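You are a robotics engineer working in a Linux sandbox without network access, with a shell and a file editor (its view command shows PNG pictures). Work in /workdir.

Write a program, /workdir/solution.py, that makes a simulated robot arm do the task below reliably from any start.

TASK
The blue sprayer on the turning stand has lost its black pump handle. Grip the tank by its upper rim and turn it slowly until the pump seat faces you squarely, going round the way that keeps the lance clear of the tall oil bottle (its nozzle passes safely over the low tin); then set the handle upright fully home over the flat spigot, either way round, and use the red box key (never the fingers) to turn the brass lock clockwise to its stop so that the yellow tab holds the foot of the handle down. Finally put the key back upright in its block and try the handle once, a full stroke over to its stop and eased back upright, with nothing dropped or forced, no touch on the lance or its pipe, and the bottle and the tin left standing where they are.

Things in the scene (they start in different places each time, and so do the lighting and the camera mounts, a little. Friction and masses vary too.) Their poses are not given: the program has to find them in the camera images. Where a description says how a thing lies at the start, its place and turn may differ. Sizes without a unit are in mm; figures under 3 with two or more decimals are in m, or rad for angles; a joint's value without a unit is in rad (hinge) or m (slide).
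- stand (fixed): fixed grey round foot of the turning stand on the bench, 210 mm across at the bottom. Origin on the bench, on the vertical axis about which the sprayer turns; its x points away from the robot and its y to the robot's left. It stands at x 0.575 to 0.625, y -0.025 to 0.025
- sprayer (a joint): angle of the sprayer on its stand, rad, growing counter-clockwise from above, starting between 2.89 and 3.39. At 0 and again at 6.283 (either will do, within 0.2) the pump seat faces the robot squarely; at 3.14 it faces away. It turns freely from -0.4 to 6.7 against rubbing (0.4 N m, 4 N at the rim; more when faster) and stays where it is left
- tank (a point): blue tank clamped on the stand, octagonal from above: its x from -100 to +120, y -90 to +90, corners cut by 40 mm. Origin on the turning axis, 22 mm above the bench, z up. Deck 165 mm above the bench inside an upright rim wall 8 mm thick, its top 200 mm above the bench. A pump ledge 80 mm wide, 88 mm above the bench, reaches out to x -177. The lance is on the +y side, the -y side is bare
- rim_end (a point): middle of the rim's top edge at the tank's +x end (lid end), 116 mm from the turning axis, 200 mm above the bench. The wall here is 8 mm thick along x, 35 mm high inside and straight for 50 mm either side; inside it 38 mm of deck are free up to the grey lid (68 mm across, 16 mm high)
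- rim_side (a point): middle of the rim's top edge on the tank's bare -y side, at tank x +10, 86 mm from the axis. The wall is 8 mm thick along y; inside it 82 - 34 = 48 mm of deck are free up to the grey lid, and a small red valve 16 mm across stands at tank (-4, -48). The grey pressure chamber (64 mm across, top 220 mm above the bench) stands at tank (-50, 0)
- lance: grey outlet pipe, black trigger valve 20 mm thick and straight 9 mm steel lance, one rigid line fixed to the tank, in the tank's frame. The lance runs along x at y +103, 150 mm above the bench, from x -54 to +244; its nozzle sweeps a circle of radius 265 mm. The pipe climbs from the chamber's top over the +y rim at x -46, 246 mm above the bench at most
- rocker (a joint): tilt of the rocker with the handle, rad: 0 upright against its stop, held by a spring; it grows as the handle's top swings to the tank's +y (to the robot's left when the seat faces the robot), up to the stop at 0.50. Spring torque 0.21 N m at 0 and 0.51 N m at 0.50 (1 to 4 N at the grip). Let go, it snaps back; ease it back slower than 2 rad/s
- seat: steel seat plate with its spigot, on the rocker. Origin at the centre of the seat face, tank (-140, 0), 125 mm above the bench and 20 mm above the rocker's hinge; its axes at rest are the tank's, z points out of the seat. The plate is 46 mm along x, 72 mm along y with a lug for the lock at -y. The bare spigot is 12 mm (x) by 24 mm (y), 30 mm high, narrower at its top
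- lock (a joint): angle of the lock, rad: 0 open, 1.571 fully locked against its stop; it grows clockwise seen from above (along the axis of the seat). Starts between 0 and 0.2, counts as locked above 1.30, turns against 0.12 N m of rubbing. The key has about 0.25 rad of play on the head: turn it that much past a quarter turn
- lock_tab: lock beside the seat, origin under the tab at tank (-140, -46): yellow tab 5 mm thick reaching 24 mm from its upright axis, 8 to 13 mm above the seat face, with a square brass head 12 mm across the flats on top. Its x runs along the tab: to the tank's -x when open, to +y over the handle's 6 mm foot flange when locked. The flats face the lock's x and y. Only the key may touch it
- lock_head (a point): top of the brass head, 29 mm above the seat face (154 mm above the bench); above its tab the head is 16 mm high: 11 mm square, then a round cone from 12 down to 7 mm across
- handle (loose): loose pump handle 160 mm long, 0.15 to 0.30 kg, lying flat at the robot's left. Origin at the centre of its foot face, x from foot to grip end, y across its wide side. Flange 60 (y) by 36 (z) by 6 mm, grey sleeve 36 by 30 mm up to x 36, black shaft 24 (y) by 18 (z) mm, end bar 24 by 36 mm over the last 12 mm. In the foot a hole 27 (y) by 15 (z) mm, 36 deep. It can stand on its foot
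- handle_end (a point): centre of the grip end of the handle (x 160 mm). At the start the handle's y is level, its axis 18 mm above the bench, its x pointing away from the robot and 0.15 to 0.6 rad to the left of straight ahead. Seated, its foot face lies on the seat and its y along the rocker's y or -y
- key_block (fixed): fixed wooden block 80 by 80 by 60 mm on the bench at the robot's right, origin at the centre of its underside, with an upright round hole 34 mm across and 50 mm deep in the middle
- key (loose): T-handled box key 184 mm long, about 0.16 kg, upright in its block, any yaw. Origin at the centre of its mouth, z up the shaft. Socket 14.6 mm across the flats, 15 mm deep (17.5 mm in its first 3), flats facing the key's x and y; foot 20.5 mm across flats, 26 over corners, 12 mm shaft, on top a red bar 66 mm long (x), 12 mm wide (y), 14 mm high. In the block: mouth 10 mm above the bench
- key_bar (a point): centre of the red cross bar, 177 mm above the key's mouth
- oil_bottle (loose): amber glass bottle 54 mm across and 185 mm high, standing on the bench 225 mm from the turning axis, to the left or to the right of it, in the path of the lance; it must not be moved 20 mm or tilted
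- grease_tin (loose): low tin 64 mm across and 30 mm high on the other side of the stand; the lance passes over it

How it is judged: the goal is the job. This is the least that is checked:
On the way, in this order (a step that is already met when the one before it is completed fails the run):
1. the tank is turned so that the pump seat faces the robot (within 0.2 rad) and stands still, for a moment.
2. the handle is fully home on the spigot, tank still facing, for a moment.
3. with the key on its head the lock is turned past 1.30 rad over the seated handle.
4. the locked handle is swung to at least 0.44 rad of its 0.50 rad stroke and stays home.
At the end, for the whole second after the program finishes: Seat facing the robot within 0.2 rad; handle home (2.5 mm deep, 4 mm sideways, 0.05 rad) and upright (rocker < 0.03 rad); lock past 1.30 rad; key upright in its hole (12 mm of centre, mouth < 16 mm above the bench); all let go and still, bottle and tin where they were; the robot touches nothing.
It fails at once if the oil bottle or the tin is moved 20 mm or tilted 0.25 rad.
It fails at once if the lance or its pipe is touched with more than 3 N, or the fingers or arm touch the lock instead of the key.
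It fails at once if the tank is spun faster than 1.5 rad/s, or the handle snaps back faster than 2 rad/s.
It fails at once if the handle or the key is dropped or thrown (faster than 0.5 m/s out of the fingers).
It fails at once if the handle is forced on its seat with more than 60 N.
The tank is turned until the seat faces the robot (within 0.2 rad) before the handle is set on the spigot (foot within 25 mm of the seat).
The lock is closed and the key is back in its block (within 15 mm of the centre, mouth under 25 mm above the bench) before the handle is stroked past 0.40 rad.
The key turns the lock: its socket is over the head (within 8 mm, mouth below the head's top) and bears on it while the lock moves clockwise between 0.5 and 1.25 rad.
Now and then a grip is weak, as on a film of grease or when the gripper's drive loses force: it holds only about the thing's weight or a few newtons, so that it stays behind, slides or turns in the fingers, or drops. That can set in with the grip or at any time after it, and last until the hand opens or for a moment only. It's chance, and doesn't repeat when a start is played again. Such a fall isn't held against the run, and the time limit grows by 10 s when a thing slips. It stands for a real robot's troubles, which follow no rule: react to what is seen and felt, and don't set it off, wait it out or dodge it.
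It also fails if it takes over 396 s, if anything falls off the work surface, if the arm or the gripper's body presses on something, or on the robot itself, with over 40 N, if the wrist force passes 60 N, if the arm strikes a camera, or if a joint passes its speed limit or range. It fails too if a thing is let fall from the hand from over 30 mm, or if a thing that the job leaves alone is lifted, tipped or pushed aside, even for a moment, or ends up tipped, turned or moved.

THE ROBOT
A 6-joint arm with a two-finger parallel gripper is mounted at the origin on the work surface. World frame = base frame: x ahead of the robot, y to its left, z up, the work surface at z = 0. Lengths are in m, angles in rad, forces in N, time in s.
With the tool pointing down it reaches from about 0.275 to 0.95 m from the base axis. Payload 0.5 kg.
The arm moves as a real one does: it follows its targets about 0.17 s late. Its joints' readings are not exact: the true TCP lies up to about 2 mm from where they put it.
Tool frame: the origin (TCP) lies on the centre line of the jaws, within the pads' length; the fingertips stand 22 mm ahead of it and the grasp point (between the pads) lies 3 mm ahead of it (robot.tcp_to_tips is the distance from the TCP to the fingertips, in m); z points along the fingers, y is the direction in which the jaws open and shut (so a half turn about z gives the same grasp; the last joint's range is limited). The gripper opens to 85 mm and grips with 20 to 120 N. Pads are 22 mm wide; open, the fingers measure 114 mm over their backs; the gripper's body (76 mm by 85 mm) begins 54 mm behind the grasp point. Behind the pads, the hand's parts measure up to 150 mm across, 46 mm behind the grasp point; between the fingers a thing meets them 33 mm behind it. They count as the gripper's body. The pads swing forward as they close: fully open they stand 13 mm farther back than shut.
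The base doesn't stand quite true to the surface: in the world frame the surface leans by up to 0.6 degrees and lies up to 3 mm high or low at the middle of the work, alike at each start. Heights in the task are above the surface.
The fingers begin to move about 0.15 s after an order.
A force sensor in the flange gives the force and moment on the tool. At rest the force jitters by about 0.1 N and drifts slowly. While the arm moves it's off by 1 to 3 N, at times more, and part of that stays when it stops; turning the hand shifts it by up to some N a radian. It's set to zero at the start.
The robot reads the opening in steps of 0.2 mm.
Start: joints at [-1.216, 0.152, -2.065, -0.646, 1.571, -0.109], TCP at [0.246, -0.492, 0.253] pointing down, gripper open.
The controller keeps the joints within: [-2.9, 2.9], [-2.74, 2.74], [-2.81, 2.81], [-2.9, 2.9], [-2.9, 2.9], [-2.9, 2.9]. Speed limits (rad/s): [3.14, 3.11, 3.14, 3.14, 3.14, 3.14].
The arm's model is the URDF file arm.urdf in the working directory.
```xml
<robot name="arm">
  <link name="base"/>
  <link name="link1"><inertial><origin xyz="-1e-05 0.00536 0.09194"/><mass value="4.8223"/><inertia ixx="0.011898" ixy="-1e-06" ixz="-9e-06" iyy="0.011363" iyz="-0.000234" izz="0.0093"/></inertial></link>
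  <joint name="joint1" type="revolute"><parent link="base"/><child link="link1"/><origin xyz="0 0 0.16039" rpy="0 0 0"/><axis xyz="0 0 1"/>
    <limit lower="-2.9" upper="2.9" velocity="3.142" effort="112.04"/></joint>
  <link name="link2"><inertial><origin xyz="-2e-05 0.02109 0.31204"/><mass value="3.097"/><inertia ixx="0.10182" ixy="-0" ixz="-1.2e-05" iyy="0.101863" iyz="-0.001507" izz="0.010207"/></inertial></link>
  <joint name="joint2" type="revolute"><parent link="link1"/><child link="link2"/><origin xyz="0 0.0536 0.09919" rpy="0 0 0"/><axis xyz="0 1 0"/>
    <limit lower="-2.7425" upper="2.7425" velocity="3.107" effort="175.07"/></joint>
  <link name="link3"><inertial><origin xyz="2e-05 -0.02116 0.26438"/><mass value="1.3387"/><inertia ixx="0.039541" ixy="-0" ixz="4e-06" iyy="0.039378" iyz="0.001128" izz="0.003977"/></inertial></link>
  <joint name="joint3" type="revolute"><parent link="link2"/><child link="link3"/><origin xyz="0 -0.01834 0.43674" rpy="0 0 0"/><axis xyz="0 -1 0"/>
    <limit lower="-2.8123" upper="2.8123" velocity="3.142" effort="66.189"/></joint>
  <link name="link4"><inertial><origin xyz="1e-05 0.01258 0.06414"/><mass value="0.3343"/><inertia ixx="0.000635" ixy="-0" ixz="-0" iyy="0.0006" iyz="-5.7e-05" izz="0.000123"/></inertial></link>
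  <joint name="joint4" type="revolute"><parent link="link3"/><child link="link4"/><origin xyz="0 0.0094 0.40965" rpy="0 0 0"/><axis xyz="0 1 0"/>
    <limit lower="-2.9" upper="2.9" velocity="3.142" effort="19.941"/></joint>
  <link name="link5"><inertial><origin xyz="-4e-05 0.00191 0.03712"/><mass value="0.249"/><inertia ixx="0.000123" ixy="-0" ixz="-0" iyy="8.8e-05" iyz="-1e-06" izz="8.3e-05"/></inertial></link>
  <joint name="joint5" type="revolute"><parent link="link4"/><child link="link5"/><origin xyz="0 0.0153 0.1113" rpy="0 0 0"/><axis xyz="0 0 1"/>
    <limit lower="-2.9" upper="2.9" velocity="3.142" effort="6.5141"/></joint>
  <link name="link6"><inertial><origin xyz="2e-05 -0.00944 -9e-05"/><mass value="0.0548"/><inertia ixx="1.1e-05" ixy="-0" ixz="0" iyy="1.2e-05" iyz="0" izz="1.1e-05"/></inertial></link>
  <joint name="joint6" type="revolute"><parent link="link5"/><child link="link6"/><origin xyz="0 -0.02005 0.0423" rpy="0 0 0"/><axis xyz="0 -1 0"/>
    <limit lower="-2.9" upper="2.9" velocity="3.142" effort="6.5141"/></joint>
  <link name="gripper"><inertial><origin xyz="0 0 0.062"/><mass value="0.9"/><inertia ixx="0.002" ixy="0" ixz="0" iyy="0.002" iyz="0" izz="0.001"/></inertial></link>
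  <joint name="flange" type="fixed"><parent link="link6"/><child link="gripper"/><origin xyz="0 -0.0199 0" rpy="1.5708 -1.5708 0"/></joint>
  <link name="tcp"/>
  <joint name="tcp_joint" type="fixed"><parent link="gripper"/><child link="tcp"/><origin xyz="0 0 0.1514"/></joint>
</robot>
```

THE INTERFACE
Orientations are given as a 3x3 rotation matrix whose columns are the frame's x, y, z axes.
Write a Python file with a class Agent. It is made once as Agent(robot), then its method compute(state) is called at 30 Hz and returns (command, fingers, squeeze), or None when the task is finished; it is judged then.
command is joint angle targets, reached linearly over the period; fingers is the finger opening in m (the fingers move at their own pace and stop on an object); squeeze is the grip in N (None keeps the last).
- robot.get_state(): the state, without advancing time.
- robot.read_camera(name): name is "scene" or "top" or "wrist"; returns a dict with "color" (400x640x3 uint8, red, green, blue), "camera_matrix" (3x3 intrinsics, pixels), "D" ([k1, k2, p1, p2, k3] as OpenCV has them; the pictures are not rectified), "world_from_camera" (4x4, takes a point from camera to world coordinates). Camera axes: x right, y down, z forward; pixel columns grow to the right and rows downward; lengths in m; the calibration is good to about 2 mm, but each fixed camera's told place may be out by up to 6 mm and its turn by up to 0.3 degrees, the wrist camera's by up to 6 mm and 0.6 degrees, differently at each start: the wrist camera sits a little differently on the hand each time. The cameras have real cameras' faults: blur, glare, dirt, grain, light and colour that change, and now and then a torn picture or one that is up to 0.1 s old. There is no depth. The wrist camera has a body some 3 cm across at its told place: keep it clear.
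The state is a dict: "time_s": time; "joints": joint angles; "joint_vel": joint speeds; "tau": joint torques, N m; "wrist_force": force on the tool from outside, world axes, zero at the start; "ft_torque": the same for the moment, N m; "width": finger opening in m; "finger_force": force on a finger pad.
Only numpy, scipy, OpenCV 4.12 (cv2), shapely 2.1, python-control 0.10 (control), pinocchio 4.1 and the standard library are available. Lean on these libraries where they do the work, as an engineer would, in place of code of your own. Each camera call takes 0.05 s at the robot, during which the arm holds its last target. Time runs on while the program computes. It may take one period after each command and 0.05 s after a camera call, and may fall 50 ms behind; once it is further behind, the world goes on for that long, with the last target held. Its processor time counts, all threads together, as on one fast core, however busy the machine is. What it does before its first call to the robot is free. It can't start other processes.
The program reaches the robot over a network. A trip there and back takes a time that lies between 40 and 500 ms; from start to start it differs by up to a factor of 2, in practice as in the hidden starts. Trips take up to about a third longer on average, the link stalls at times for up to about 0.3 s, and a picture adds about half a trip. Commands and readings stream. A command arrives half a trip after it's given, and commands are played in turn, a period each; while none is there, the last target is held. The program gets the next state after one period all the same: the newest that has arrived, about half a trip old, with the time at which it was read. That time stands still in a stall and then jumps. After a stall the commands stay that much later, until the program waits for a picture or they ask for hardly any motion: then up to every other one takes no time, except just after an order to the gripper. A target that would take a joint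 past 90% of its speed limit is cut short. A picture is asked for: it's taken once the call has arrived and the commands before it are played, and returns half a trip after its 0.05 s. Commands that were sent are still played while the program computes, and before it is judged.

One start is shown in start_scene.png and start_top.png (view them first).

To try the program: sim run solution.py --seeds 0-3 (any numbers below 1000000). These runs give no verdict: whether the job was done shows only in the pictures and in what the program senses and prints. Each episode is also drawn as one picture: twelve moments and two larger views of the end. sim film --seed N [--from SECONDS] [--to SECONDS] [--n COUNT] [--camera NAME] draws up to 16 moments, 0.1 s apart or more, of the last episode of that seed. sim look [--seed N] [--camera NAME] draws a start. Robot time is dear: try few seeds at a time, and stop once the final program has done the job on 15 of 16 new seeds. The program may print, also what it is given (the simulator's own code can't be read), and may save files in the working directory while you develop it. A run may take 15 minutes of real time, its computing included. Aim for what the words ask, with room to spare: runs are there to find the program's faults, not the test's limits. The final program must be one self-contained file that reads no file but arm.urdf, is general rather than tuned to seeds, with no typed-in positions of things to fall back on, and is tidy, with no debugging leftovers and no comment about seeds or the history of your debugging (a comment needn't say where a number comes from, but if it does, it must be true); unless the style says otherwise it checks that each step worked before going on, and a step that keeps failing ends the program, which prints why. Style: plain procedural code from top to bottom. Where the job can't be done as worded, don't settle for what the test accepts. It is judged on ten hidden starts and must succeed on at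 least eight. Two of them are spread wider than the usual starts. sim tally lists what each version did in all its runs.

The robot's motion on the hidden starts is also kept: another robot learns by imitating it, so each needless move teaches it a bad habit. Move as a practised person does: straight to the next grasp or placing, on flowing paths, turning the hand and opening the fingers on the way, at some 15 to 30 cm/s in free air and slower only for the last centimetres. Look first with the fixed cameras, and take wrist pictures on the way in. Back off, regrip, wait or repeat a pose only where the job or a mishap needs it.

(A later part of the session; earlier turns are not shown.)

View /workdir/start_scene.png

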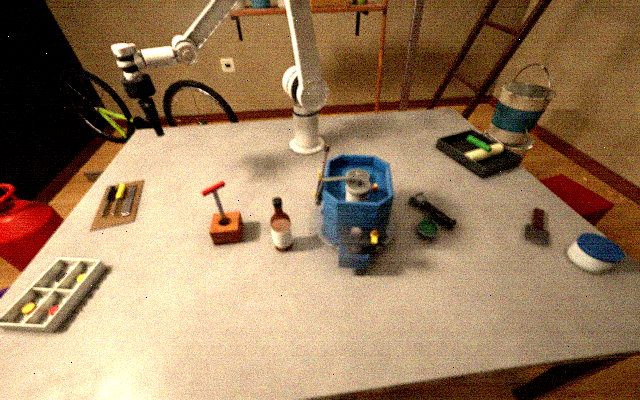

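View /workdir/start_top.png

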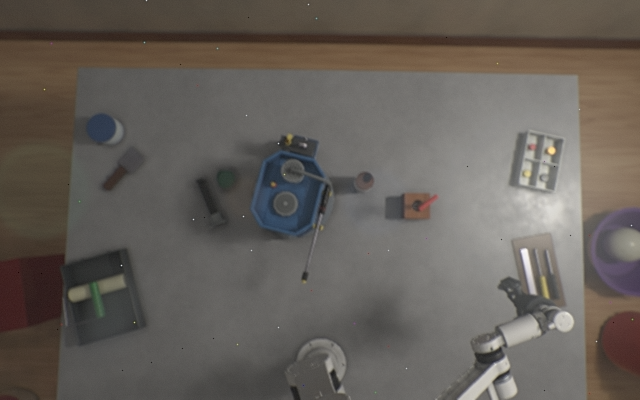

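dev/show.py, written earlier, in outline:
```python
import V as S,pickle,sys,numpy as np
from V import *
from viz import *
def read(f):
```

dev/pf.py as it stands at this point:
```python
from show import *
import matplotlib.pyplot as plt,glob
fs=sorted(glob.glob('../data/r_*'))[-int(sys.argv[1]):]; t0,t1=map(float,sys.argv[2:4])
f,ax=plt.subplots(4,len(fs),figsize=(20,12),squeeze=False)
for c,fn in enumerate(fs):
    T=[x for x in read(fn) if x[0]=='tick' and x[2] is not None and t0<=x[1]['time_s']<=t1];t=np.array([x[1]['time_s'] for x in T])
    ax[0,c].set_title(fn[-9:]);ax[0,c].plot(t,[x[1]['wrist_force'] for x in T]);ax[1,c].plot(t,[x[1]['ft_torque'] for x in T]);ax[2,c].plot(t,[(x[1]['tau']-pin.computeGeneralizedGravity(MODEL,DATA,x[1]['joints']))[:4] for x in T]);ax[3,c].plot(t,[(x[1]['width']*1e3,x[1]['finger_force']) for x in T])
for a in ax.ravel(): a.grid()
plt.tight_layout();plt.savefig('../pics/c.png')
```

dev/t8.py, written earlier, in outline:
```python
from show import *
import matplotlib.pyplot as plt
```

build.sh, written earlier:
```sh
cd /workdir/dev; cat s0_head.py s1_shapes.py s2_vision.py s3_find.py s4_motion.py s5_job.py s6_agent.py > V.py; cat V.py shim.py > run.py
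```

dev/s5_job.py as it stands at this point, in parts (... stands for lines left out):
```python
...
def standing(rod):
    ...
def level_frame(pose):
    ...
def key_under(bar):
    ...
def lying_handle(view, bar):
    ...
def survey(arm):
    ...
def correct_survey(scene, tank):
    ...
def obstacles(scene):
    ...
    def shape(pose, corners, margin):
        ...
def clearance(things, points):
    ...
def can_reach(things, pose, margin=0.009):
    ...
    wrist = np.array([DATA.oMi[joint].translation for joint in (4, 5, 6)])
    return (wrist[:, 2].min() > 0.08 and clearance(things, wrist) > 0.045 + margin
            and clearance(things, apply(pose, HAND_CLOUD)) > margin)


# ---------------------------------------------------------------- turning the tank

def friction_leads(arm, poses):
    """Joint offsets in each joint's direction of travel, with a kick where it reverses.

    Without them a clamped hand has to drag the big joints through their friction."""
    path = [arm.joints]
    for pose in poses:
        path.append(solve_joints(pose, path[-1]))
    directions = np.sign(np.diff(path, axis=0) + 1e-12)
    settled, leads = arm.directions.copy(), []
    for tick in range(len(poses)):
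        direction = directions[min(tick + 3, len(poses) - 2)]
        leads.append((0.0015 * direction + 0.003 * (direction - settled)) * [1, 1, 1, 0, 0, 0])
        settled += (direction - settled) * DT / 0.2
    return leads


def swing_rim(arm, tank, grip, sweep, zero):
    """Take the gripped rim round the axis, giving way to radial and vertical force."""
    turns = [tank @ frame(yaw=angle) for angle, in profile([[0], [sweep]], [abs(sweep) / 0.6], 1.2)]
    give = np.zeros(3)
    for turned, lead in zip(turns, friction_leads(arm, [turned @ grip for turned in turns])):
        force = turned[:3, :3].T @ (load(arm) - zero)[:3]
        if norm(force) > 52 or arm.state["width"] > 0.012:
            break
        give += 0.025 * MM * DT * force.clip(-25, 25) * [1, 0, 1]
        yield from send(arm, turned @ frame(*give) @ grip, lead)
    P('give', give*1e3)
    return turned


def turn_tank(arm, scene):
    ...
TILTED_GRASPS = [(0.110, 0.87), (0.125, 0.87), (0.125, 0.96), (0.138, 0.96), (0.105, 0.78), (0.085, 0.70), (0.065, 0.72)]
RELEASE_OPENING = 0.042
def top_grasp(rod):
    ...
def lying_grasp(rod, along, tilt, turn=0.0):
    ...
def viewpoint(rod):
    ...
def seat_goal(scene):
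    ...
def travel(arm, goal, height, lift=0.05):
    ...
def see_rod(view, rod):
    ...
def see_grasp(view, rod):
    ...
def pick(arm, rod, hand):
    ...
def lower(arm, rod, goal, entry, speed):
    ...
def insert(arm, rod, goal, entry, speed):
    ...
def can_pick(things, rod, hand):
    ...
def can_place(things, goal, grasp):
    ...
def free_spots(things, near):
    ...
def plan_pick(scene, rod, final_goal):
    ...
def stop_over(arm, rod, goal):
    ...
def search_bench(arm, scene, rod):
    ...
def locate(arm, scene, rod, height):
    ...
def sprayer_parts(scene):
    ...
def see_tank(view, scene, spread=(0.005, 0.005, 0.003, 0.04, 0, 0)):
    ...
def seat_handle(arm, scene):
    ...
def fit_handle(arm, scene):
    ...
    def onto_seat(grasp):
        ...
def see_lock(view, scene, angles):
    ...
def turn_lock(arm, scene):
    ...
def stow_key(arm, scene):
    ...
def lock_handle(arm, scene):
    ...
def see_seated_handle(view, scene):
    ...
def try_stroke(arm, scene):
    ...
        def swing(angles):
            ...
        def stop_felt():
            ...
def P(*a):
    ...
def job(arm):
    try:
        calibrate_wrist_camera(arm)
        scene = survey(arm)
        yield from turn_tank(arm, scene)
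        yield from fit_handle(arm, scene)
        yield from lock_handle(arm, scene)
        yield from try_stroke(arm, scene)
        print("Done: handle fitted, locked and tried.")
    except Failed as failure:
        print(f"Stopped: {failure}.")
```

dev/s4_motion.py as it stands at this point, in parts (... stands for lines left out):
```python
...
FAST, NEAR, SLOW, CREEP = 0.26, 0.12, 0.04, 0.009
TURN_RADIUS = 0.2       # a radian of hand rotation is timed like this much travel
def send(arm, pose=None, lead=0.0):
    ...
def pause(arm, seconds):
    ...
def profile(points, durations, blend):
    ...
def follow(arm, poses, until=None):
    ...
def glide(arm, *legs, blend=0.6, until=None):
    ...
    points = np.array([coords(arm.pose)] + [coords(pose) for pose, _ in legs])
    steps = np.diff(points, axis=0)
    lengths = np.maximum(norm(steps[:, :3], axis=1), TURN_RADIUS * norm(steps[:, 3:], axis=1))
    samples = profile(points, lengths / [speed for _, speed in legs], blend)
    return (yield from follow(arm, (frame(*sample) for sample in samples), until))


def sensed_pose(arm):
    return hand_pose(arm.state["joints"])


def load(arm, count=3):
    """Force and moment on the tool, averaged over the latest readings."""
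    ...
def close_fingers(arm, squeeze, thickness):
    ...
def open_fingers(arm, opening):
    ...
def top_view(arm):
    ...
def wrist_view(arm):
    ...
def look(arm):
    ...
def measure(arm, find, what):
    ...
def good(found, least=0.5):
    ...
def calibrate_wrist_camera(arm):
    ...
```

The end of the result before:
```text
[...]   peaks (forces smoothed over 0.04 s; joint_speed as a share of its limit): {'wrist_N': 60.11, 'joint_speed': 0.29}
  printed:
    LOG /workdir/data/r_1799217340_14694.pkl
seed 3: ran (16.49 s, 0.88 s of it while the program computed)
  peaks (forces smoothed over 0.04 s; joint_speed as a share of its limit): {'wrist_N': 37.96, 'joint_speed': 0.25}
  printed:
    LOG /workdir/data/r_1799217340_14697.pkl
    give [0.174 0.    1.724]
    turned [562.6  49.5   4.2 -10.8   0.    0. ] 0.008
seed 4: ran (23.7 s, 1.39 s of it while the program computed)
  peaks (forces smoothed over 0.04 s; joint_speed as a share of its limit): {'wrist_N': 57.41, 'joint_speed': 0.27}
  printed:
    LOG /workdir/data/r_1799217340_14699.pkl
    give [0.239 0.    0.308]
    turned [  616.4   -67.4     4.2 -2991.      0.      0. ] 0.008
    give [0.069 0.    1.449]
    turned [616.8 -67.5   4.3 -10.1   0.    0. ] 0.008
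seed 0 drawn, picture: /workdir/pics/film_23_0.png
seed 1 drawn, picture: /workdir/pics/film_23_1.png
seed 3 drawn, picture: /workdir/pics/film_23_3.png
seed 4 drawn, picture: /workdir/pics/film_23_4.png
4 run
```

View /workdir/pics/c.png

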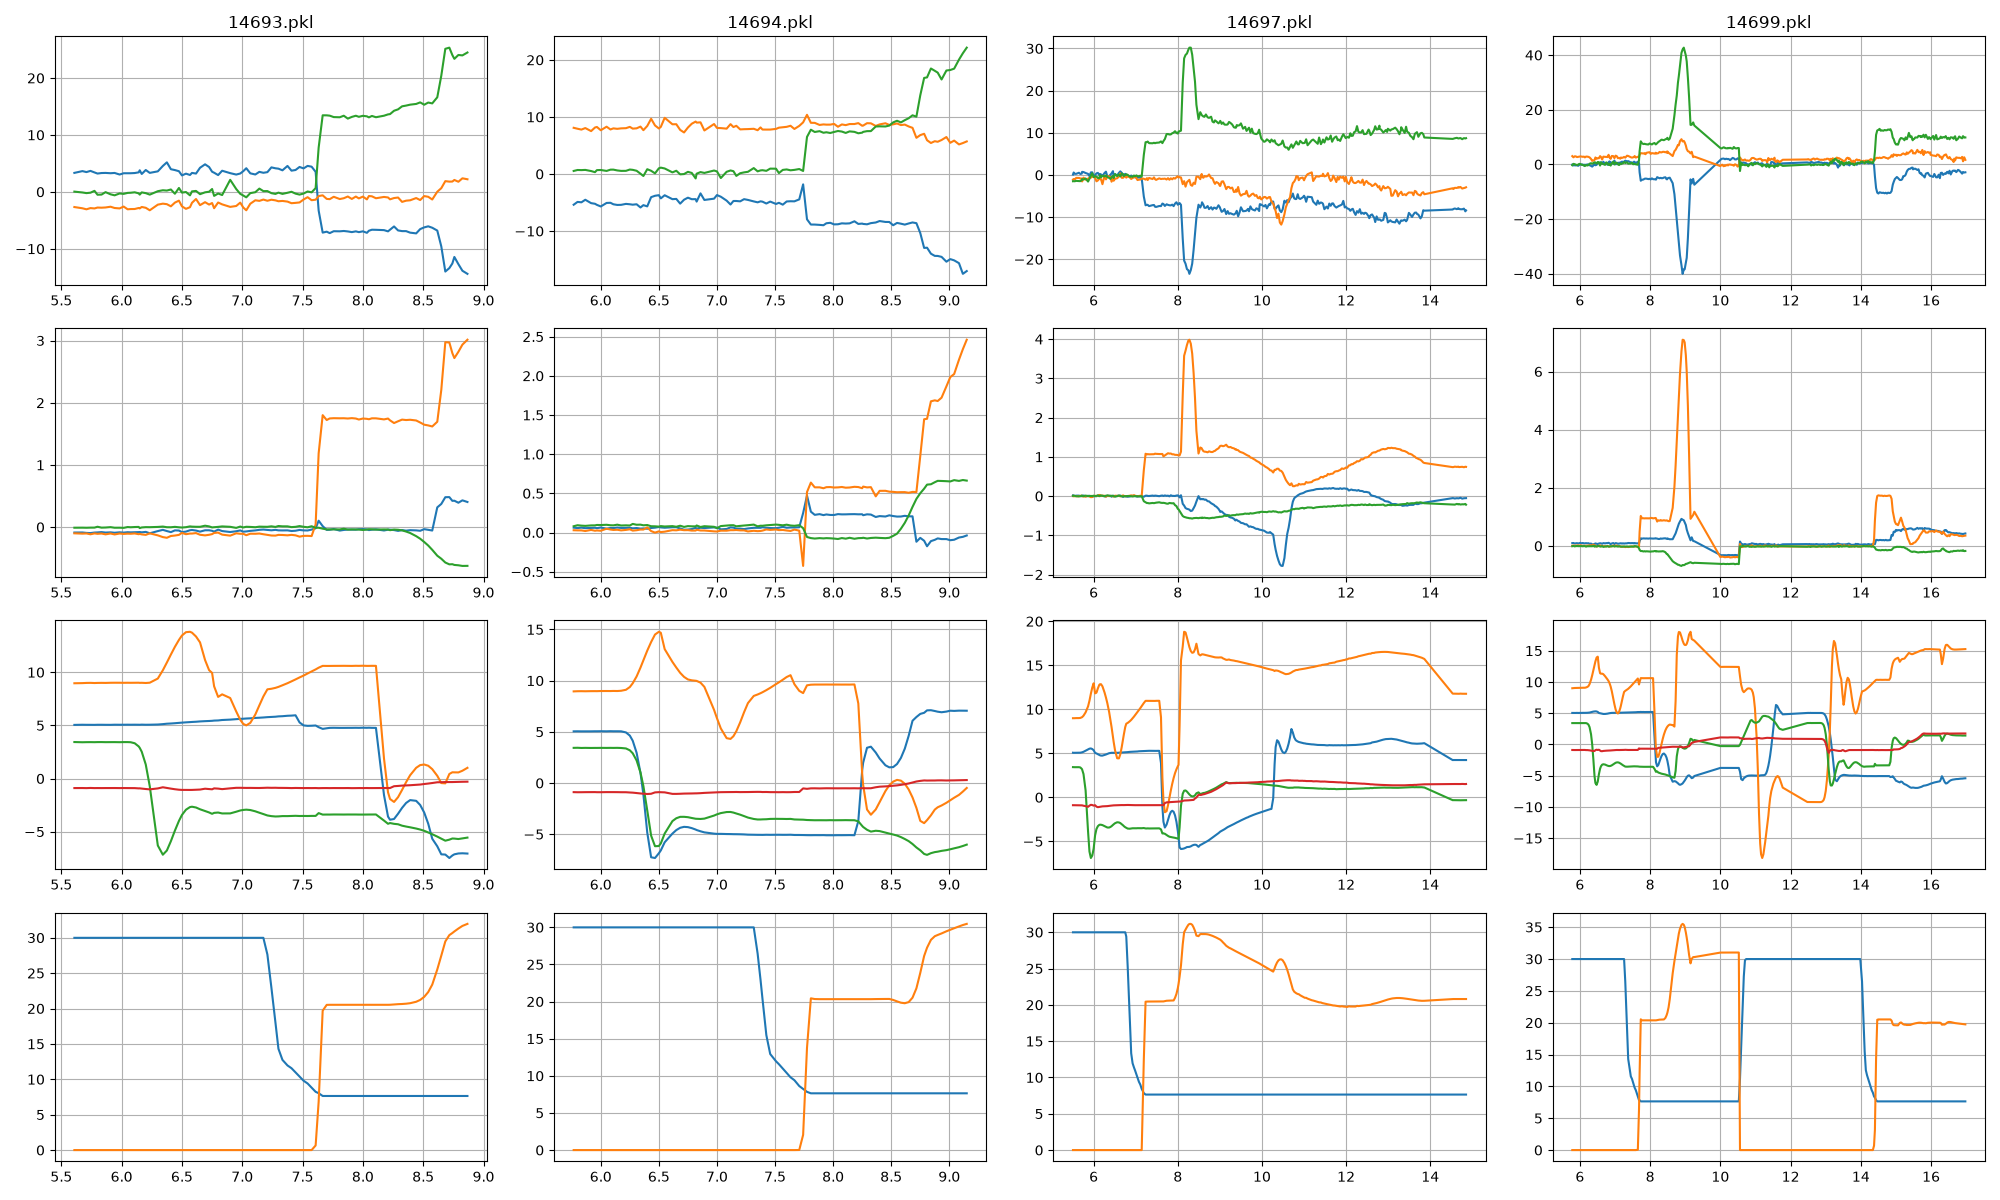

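```bash
cd /workdir/dev; cat > t12.py <<'E'
from show import *
import glob
np.set_printoptions(precision=2,suppress=True,linewidth=190)
for f in sorted(glob.glob('../data/r_*')):
    T=[x for x in read(f) if x[0]=='tick' and x[2] is not None]; on=None;last=None
    for i,x in enumerate(T):
        s=x[1]; e=(x[2][0]-s['joints'])*1e3; r=s['tau']-pin.computeGeneralizedGravity(MODEL,DATA,s['joints'])
        if s['finger_force']>5 and s['width']<.009:
            if on is None: on=last
            if s['time_s']-T[i-1][1]['time_s']>.5 and i+4<len(T):
                y=T[i+4]; s=y[1]; e=(y[2][0]-s['joints'])*1e3; r=s['tau']-pin.computeGeneralizedGravity(MODEL,DATA,s['joints'])
                print(f[-9:],round(s['time_s'],1),'e',e,'dtau',r-on,'I0',on)
        else: on=None; last=r
E
python t12.py
```

```text
_6790.pkl 14.9 e [ 1.81  4.07  3.82  6.36  3.63 -1.81] dtau [ 2.7   8.71  4.02  2.48  0.83 -0.5 ] I0 [ 5.02  9.16 -3.52 -0.89 -0.02  0.31]
_8246.pkl 9.8 e [-4.82  1.99  3.38  5.4   2.69 -3.81] dtau [-7.9   3.09  3.54  2.28  0.63 -0.83] I0 [ 5.12  9.09 -3.54 -0.89 -0.03 -0.3 ]
_8246.pkl 21.0 e [ 6.99  0.22  1.9   8.66 -0.9  -0.95] dtau [10.75  1.34  2.62  3.51 -0.28 -0.37] I0 [-5.05  9.15 -3.52 -0.89  0.04 -0.31]
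_8247.pkl 14.7 e [-5.41  0.3   1.19  9.22 -0.51  3.9 ] dtau [-8.4  -0.11  1.4   4.32  0.01  0.89] I0 [ 5.11  8.51 -3.57 -0.87 -0.05  0.32]
_8249.pkl 8.1 e [-0.33  1.18  0.57  0.1   0.85 -0.5 ] dtau [-0.56  0.27  0.8  -0.01  0.12 -0.12] I0 [ 5.16  9.17 -3.54 -0.88 -0.    0.32]
_8249.pkl 14.4 e [-3.56  1.93  2.39  3.29  1.39 -1.55] dtau [-7.85  6.39  0.94  3.43  0.31 -0.79] I0 [ 5.01  8.74 -3.54 -0.88  0.09 -0.32]
_8249.pkl 25.7 e [ 6.61  1.13  2.36  3.49 -1.48 -2.17] dtau [10.13  2.52  3.43  1.87 -0.46 -0.64] I0 [-5.06  9.16 -3.52 -0.89  0.04 -0.31]
_8251.pkl 9.8 e [ 6.03  0.36  1.95  5.74 -0.3   5.76] dtau [ 9.6   1.87  2.01  2.39 -0.12  1.3 ] I0 [-5.06  8.83 -3.54 -0.88 -0.03 -0.32]
_8251.pkl 20.8 e [-6.2   0.43  1.4   9.68 -1.15  3.49] dtau [-9.77 -0.6   1.74  3.92 -0.2   0.77] I0 [ 5.04  9.57 -3.53 -0.89 -0.1   0.31]
14697.pkl 14.7 e [-0.55  0.9   3.23  6.27  1.16 -3.35] dtau [-1.03  1.4   3.18  2.41  0.29 -0.85] I0 [ 5.26 10.37 -3.51 -0.9  -0.01  0.32]
14699.pkl 10.1 e [-5.49  1.28  3.14  5.42  1.73 -5.21] dtau [-8.95  1.85  3.26  2.    0.41 -1.26] I0 [ 5.19 10.55 -3.52 -0.88 -0.02  0.32]
14699.pkl 21.7 e [1.61 1.01 1.04 0.8  0.51 0.03] dtau [11.43  3.59  3.42  2.89 -0.4  -0.25] I0 [-5.07 10.17 -3.1  -0.9   0.1  -0.32]
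```

```bash
cd /workdir/dev; python - <<'E'
s=open('s5_job.py').read()
a=s.index("def friction_leads"); b=s.index("def swing_rim")
s=s[:a]+s[b:]
s=s.replace('''    for turned, lead in zip(turns, friction_leads(arm, [turned @ grip for turned in turns])):''','''    for turned, lead in zip(turns, friction_leads(arm, [turned @ grip for turned in turns])):''')
open('s5_job.py','w').write(s)
s=open('s4_motion.py').read()
s=s.replace('''def sensed_pose''','''def friction_leads(arm, poses):
    """Joint offsets that make the servos overcome their own friction along a path in contact.

    In contact each servo keeps the friction torque of its last free move, so a joint that
    then goes the other way would have to be dragged by whatever the hand is holding."""
    path = [arm.joints]
    for pose in poses:
        path.append(solve_joints(pose, path[-1]))
    return FRICTION_LAG * (np.tanh(np.diff(path, axis=0) / DT / 0.01) - arm.directions)


def sensed_pose''')
s=s.replace('''

def send(''','''FRICTION_LAG = np.array([3.2, 5.7, 3.5, 2.2, 1.5, 1.3]) * 1e-3      # joint friction / servo stiffness, rad


def send(''',1)
open('s4_motion.py','w').write(s)
E
sh build.sh; sed 's/^        yield from fit_handle(arm, scene)/        return/' run.py > turn.py; cd ..; sim run dev/turn.py --seeds 0,1,3,4; cd dev; python pf.py 4 5.5 17
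```

View /workdir/pics/c.png

```text
seed 0: ran (17.81 s, 0.88 s of it while the program computed)
  peaks (forces smoothed over 0.04 s; joint_speed as a share of its limit): {'wrist_N': 40.25, 'joint_speed': 0.29}
  printed:
    LOG /workdir/data/r_1799217444_17575.pkl
    give [-1.122  0.    -0.369]
    turned [561.8 -14.5   3.7 -22.6   0.    0. ] 0.008
seed 1: ran (17.52 s, 0.82 s of it while the program computed)
  peaks (forces smoothed over 0.04 s; joint_speed as a share of its limit): {'wrist_N': 41.23, 'joint_speed': 0.29}
  printed:
    LOG /workdir/data/r_1799217444_17576.pkl
    give [-0.834  0.    -0.143]
    turned [548.7 -45.7   3.3  23.5  -0.    0. ] 0.008
seed 3: ran (16.42 s, 0.92 s of it while the program computed)
  peaks (forces smoothed over 0.04 s; joint_speed as a share of its limit): {'wrist_N': 18.03, 'joint_speed': 0.25}
  printed:
    LOG /workdir/data/r_1799217444_17574.pkl
    give [-0.293  0.     0.684]
    turned [562.6  49.6   4.2 -14.    0.    0. ] 0.008
seed 4: ran (17.07 s, 0.79 s of it while the program computed)
  peaks (forces smoothed over 0.04 s; joint_speed as a share of its limit): {'wrist_N': 31.41, 'joint_speed': 0.27}
  printed:
    LOG /workdir/data/r_1799217444_17577.pkl
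    give [ 0.037  0.    -0.641]
    turned [616.7 -67.4   4.4 -20.1   0.    0. ] 0.008
seed 0 drawn, picture: /workdir/pics/film_27_0.png
seed 1 drawn, picture: /workdir/pics/film_27_1.png
seed 3 drawn, picture: /workdir/pics/film_27_3.png
seed 4 drawn, picture: /workdir/pics/film_27_4.png
4 run
```

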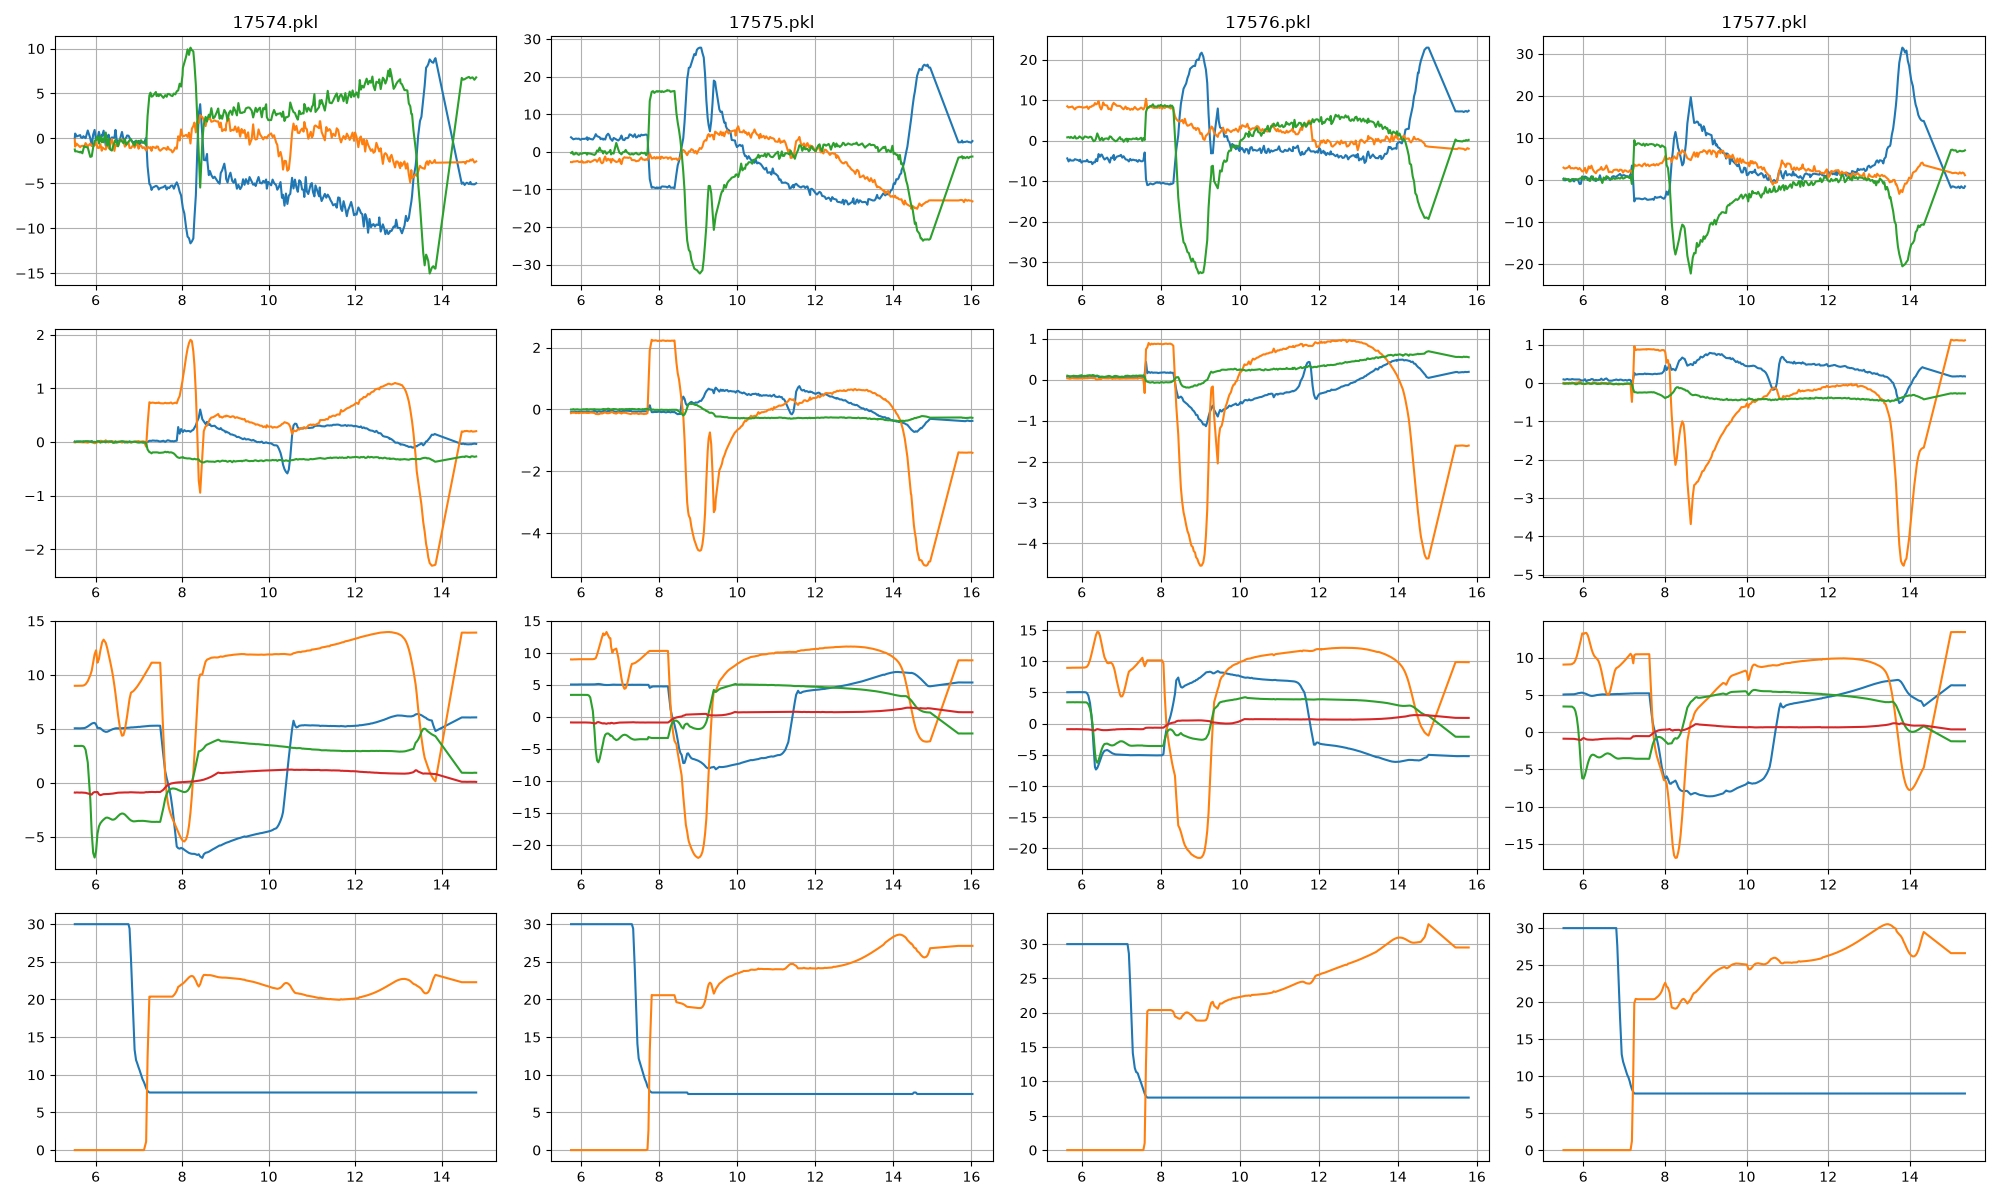

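```bash
cd /workdir/dev; python - <<'E'
s=open('s4_motion.py').read()
s=s.replace('''    return FRICTION_LAG * (np.tanh(np.diff(path, axis=0) / DT / 0.01) - arm.directions)
''','''    steps = np.diff(path, axis=0)
    directions = np.tanh(steps / (0.025 * norm(steps, axis=1, keepdims=True) + 1e-7))
    return FRICTION_LAG * (directions - arm.directions)
''').replace("[3.2, 5.7, 3.5, 2.2, 1.5, 1.3]) * 1e-3      # joint friction / servo stiffness, rad","[2.5, 3.4, 3.0, 2.0, 1.5, 1.3]) * 1e-3      # servo error that overcomes joint friction, rad")
s=s.replace("    path = [arm.joints]\n    for pose in poses:","    path = [solve_joints(poses[0], arm.joints)]\n    for pose in poses[1:]:").replace("steps = np.diff(path, axis=0)\n    directions","steps = np.gradient(path, axis=0)\n    directions")
open('s4_motion.py','w').write(s)
E
sh build.sh; sed 's/^        yield from fit_handle(arm, scene)/        return/' run.py > turn.py; cd ..; sim run dev/turn.py --seeds 0,1,4,6; cd dev; python pf.py 4 5.5 17
```

View /workdir/pics/c.png

```text
seed 0: ran (17.57 s, 0.72 s of it while the program computed)
  peaks (forces smoothed over 0.04 s; joint_speed as a share of its limit): {'wrist_N': 31.45, 'joint_speed': 0.29}
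  printed:
    LOG /workdir/data/r_1799217497_20501.pkl
    give [-0.963  0.    -0.241]
    turned [561.8 -14.4   3.7 -27.    0.    0. ] 0.008
seed 1: ran (17.35 s, 0.72 s of it while the program computed)
  peaks (forces smoothed over 0.04 s; joint_speed as a share of its limit): {'wrist_N': 31.74, 'joint_speed': 0.29}
  printed:
    LOG /workdir/data/r_1799217497_20505.pkl
    give [-0.747  0.    -0.148]
    turned [548.7 -45.6   3.2  27.8  -0.    0. ] 0.008
seed 4: ran (17.27 s, 0.91 s of it while the program computed)
  peaks (forces smoothed over 0.04 s; joint_speed as a share of its limit): {'wrist_N': 31.11, 'joint_speed': 0.27}
  printed:
    LOG /workdir/data/r_1799217496_20503.pkl
    give [0.565 0.    0.889]
    turned [616.8 -67.4   4.4  -8.2   0.    0. ] 0.008
seed 6: ran (16.88 s, 0.95 s of it while the program computed)
  peaks (forces smoothed over 0.04 s; joint_speed as a share of its limit): {'wrist_N': 18.48, 'joint_speed': 0.22}
  printed:
    LOG /workdir/data/r_1799217497_20504.pkl
    give [-0.055  0.     0.894]
    turned [583.6  84.6   4.3  19.1  -0.    0. ] 0.008
seed 0 drawn, picture: /workdir/pics/film_31_0.png
seed 1 drawn, picture: /workdir/pics/film_31_1.png
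seed 4 drawn, picture: /workdir/pics/film_31_4.png
seed 6 drawn, picture: /workdir/pics/film_31_6.png
4 run
```

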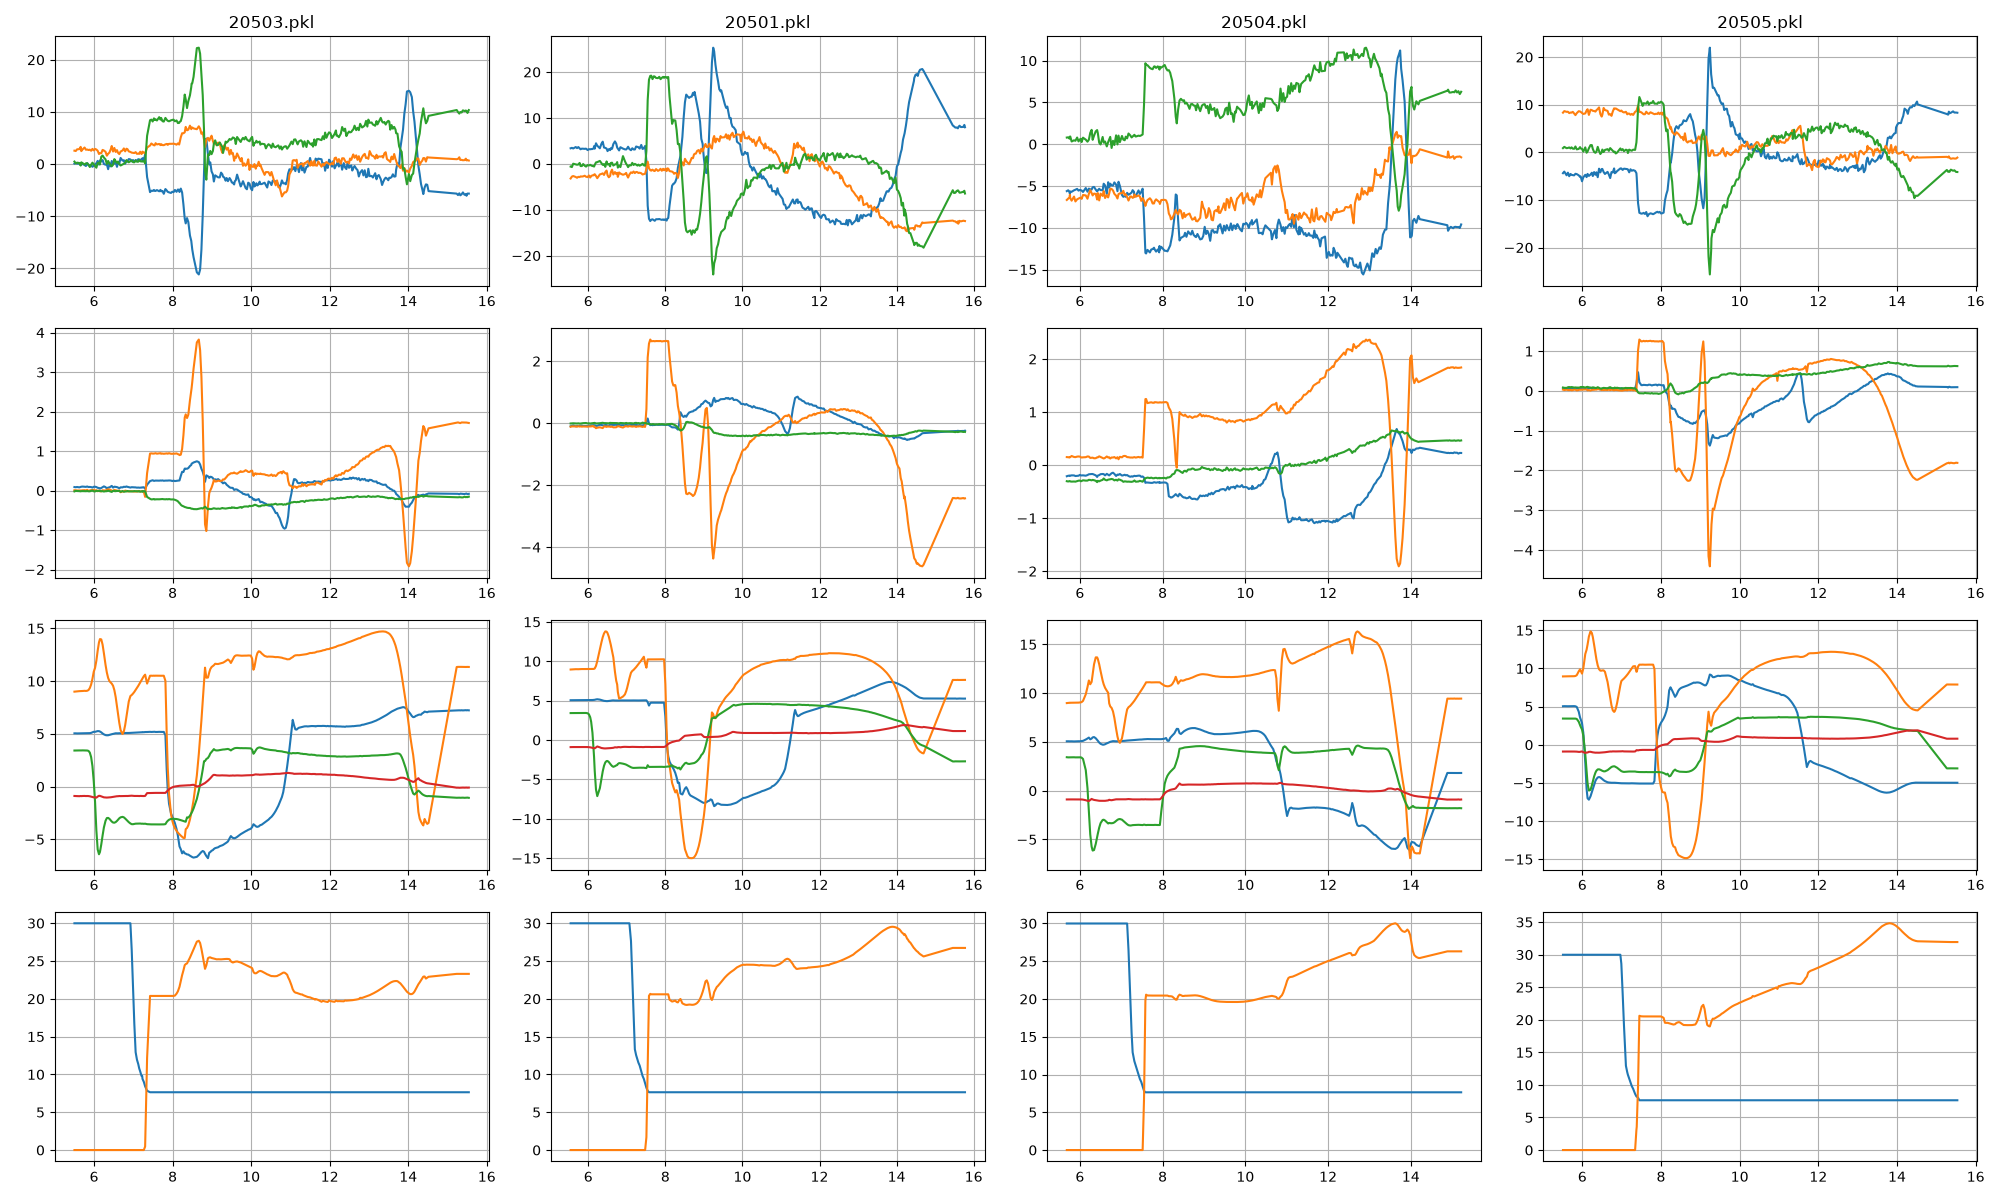

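```bash
cd /workdir/dev; cat > t13.py <<'E'
from t8 import *
import glob
np.set_printoptions(precision=1,suppress=True,linewidth=190)
R=[];ims=[]
for f in sorted(glob.glob('../data/r_*')):
    L=read(f); seen=set()
    for x in L:
        if x[0]!='fit' or x[9] is None or x[1] in seen: continue
        hp=coords(x[9]); top=x[2][0].points[:,2].min()>.19
        if top and x[7][1]>.55:
            seen.add(x[1]); v,F=getv(L,x[1]); v.cover=x[8]; T0=x[7][0]; near=apply(inv(T0),hp[:3])[0]<-.05
            if near:
                lock=[p for p in x[2][4:7]]; parts=RIM+SEAT_PLATE
                T,q=fit(v,parts,T0,(.004,.004,.004,.02,.03,.03),T0@frame(-.1,0,.17)); n=T[:3,2]; print(f[-9:],x[1],'yaw %.1f pitch %.1f'%tuple(hp[3:5]),n[:2]*1e3,(T@SEAT)[:3,3]*1e3,round(q,2)); R.append(n[:2])
            elif hp[2]>.23 and f[-9]!='_':
                out=[]
                for parts in (RIM,RIM+[prism(circle(40,0,34.2),[181])],RIM+[prism(circle(40,0,34),[184])]):
                    T,q=fit(v,parts,T0,(.004,.004,.006,.02,0,0),T0@frame(.1)); out.append(np.r_[T[:3,3]*1e3,q*100])
                print('   rim',*out)
                if len(ims)<4: v.colour=v.raw.astype('f'); ims.append(draw(S,v,[(parts,T,(0,255,0))],'',1.5))
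print(np.mean(R,0)*1e3,np.std(R,0)*1e3);sheet(ims,'a.png',2)
E
python t13.py
```

View /workdir/pics/a.png

```text
_6790.pkl 7 yaw -0.0 pitch -0.7 [12.9  4.7] [422.7  49.1 124.6] 0.73
_6790.pkl 9 yaw -0.1 pitch -0.0 [-18.3 -13.9] [423.5  52.9 125.1] 0.91
_6790.pkl 10 yaw -1.7 pitch -0.0 [-4.7  8.8] [425.1  51.5 125.2] 1.0
_6790.pkl 11 yaw -0.0 pitch -0.0 [-20.   -9.8] [423.7  53.4 126.7] 0.89
_6790.pkl 12 yaw -0.0 pitch 0.0 [-17.  -10.3] [423.3  55.3 126. ] 0.9
_8246.pkl 8 yaw -0.0 pitch -0.7 [-13.5 -18.7] [422.7  -9.4 129.5] 0.79
_8246.pkl 11 yaw -0.0 pitch -0.0 [-19.6  -7.2] [423.7  -9.9 127.7] 0.92
_8246.pkl 13 yaw -0.3 pitch 0.0 [-17.3   5.3] [423.8 -11.9 127.6] 0.92
_8246.pkl 15 yaw -0.3 pitch -0.0 [-17.8   6.9] [423.9 -11.2 127.3] 0.95
_8246.pkl 18 yaw -0.0 pitch -0.0 [-17.8  -8.7] [423.4  -9.  127.6] 0.92
_8246.pkl 19 yaw -0.0 pitch 0.0 [-15.7  -9.9] [423.2  -8.1 127.4] 0.87
_8247.pkl 6 yaw 0.0 pitch -0.7 [-11.4 -11.8] [447.1  15.1 127.6] 0.77
_8247.pkl 10 yaw -3.1 pitch 0.0 [ -5.6 -12.3] [446.1  14.4 128.3] 0.93
_8249.pkl 10 yaw -0.0 pitch -0.7 [-13.7  -9.7] [478.  -61.9 127.6] 0.8
_8251.pkl 8 yaw 0.0 pitch -0.7 [-11.5  -3.9] [409.9 -49.  127.9] 0.8
_8251.pkl 12 yaw -3.1 pitch 0.0 [-16.   -3.3] [409.7 -50.8 128.8] 0.86
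   rim [561.5 -14.8   7.4  97.3] [561.7 -14.9   6.2  80.3] [561.7 -14.9   2.9  71.2]
   rim [548.2 -44.5   0.4  84.1] [548.5 -44.4   2.5  74.5] [548.3 -44.4   0.4  85. ]
   rim [562.6  49.1   4.7  78.9] [562.6  49.1   4.8  68.1] [562.6  49.3   2.   71.4]
   rim [616.6 -67.1   6.4  74.7] [616.8 -67.    4.7  70.3] [616.9 -66.8   1.8  73. ]
   rim [617.  -66.9   3.9  82.1] [616.9 -66.6   3.8  83.5] [617.  -66.4   1.2  77.8]
   rim [562.6  49.1   4.7  78.3] [562.6  49.2   4.6  70.4] [562.6  49.2   2.2  70.5]
   rim [561.6 -14.8   7.4  96.6] [561.8 -14.8   4.5  85.4] [561.9 -14.6   1.5  73.2]
   rim [548.1 -44.5   0.2  80.5] [548.5 -44.4   2.6  74.1] [548.3 -44.5   0.5  82.4]
   rim [616.6 -67.    6.4  73.5] [616.7 -66.8   4.6  69.4] [616.9 -66.    1.3  77.5]
   rim [616.7 -67.2   6.   76.8] [616.8 -67.    4.7  70.3] [616.9 -66.8   2.   69.4]
   rim [561.5 -14.9   7.6  98. ] [561.7 -14.8   4.6  85.3] [561.8 -14.8   1.7  72.9]
   rim [582.3  86.4   2.1  83.2] [582.3  86.5   2.2  73.6] [582.   86.2   0.6  73.7]
   rim [548.2 -44.4   0.5  81.8] [548.5 -44.4   2.4  75.2] [548.3 -44.4   0.4  81.1]
[-12.9  -5.9] [8.  7.9]
```

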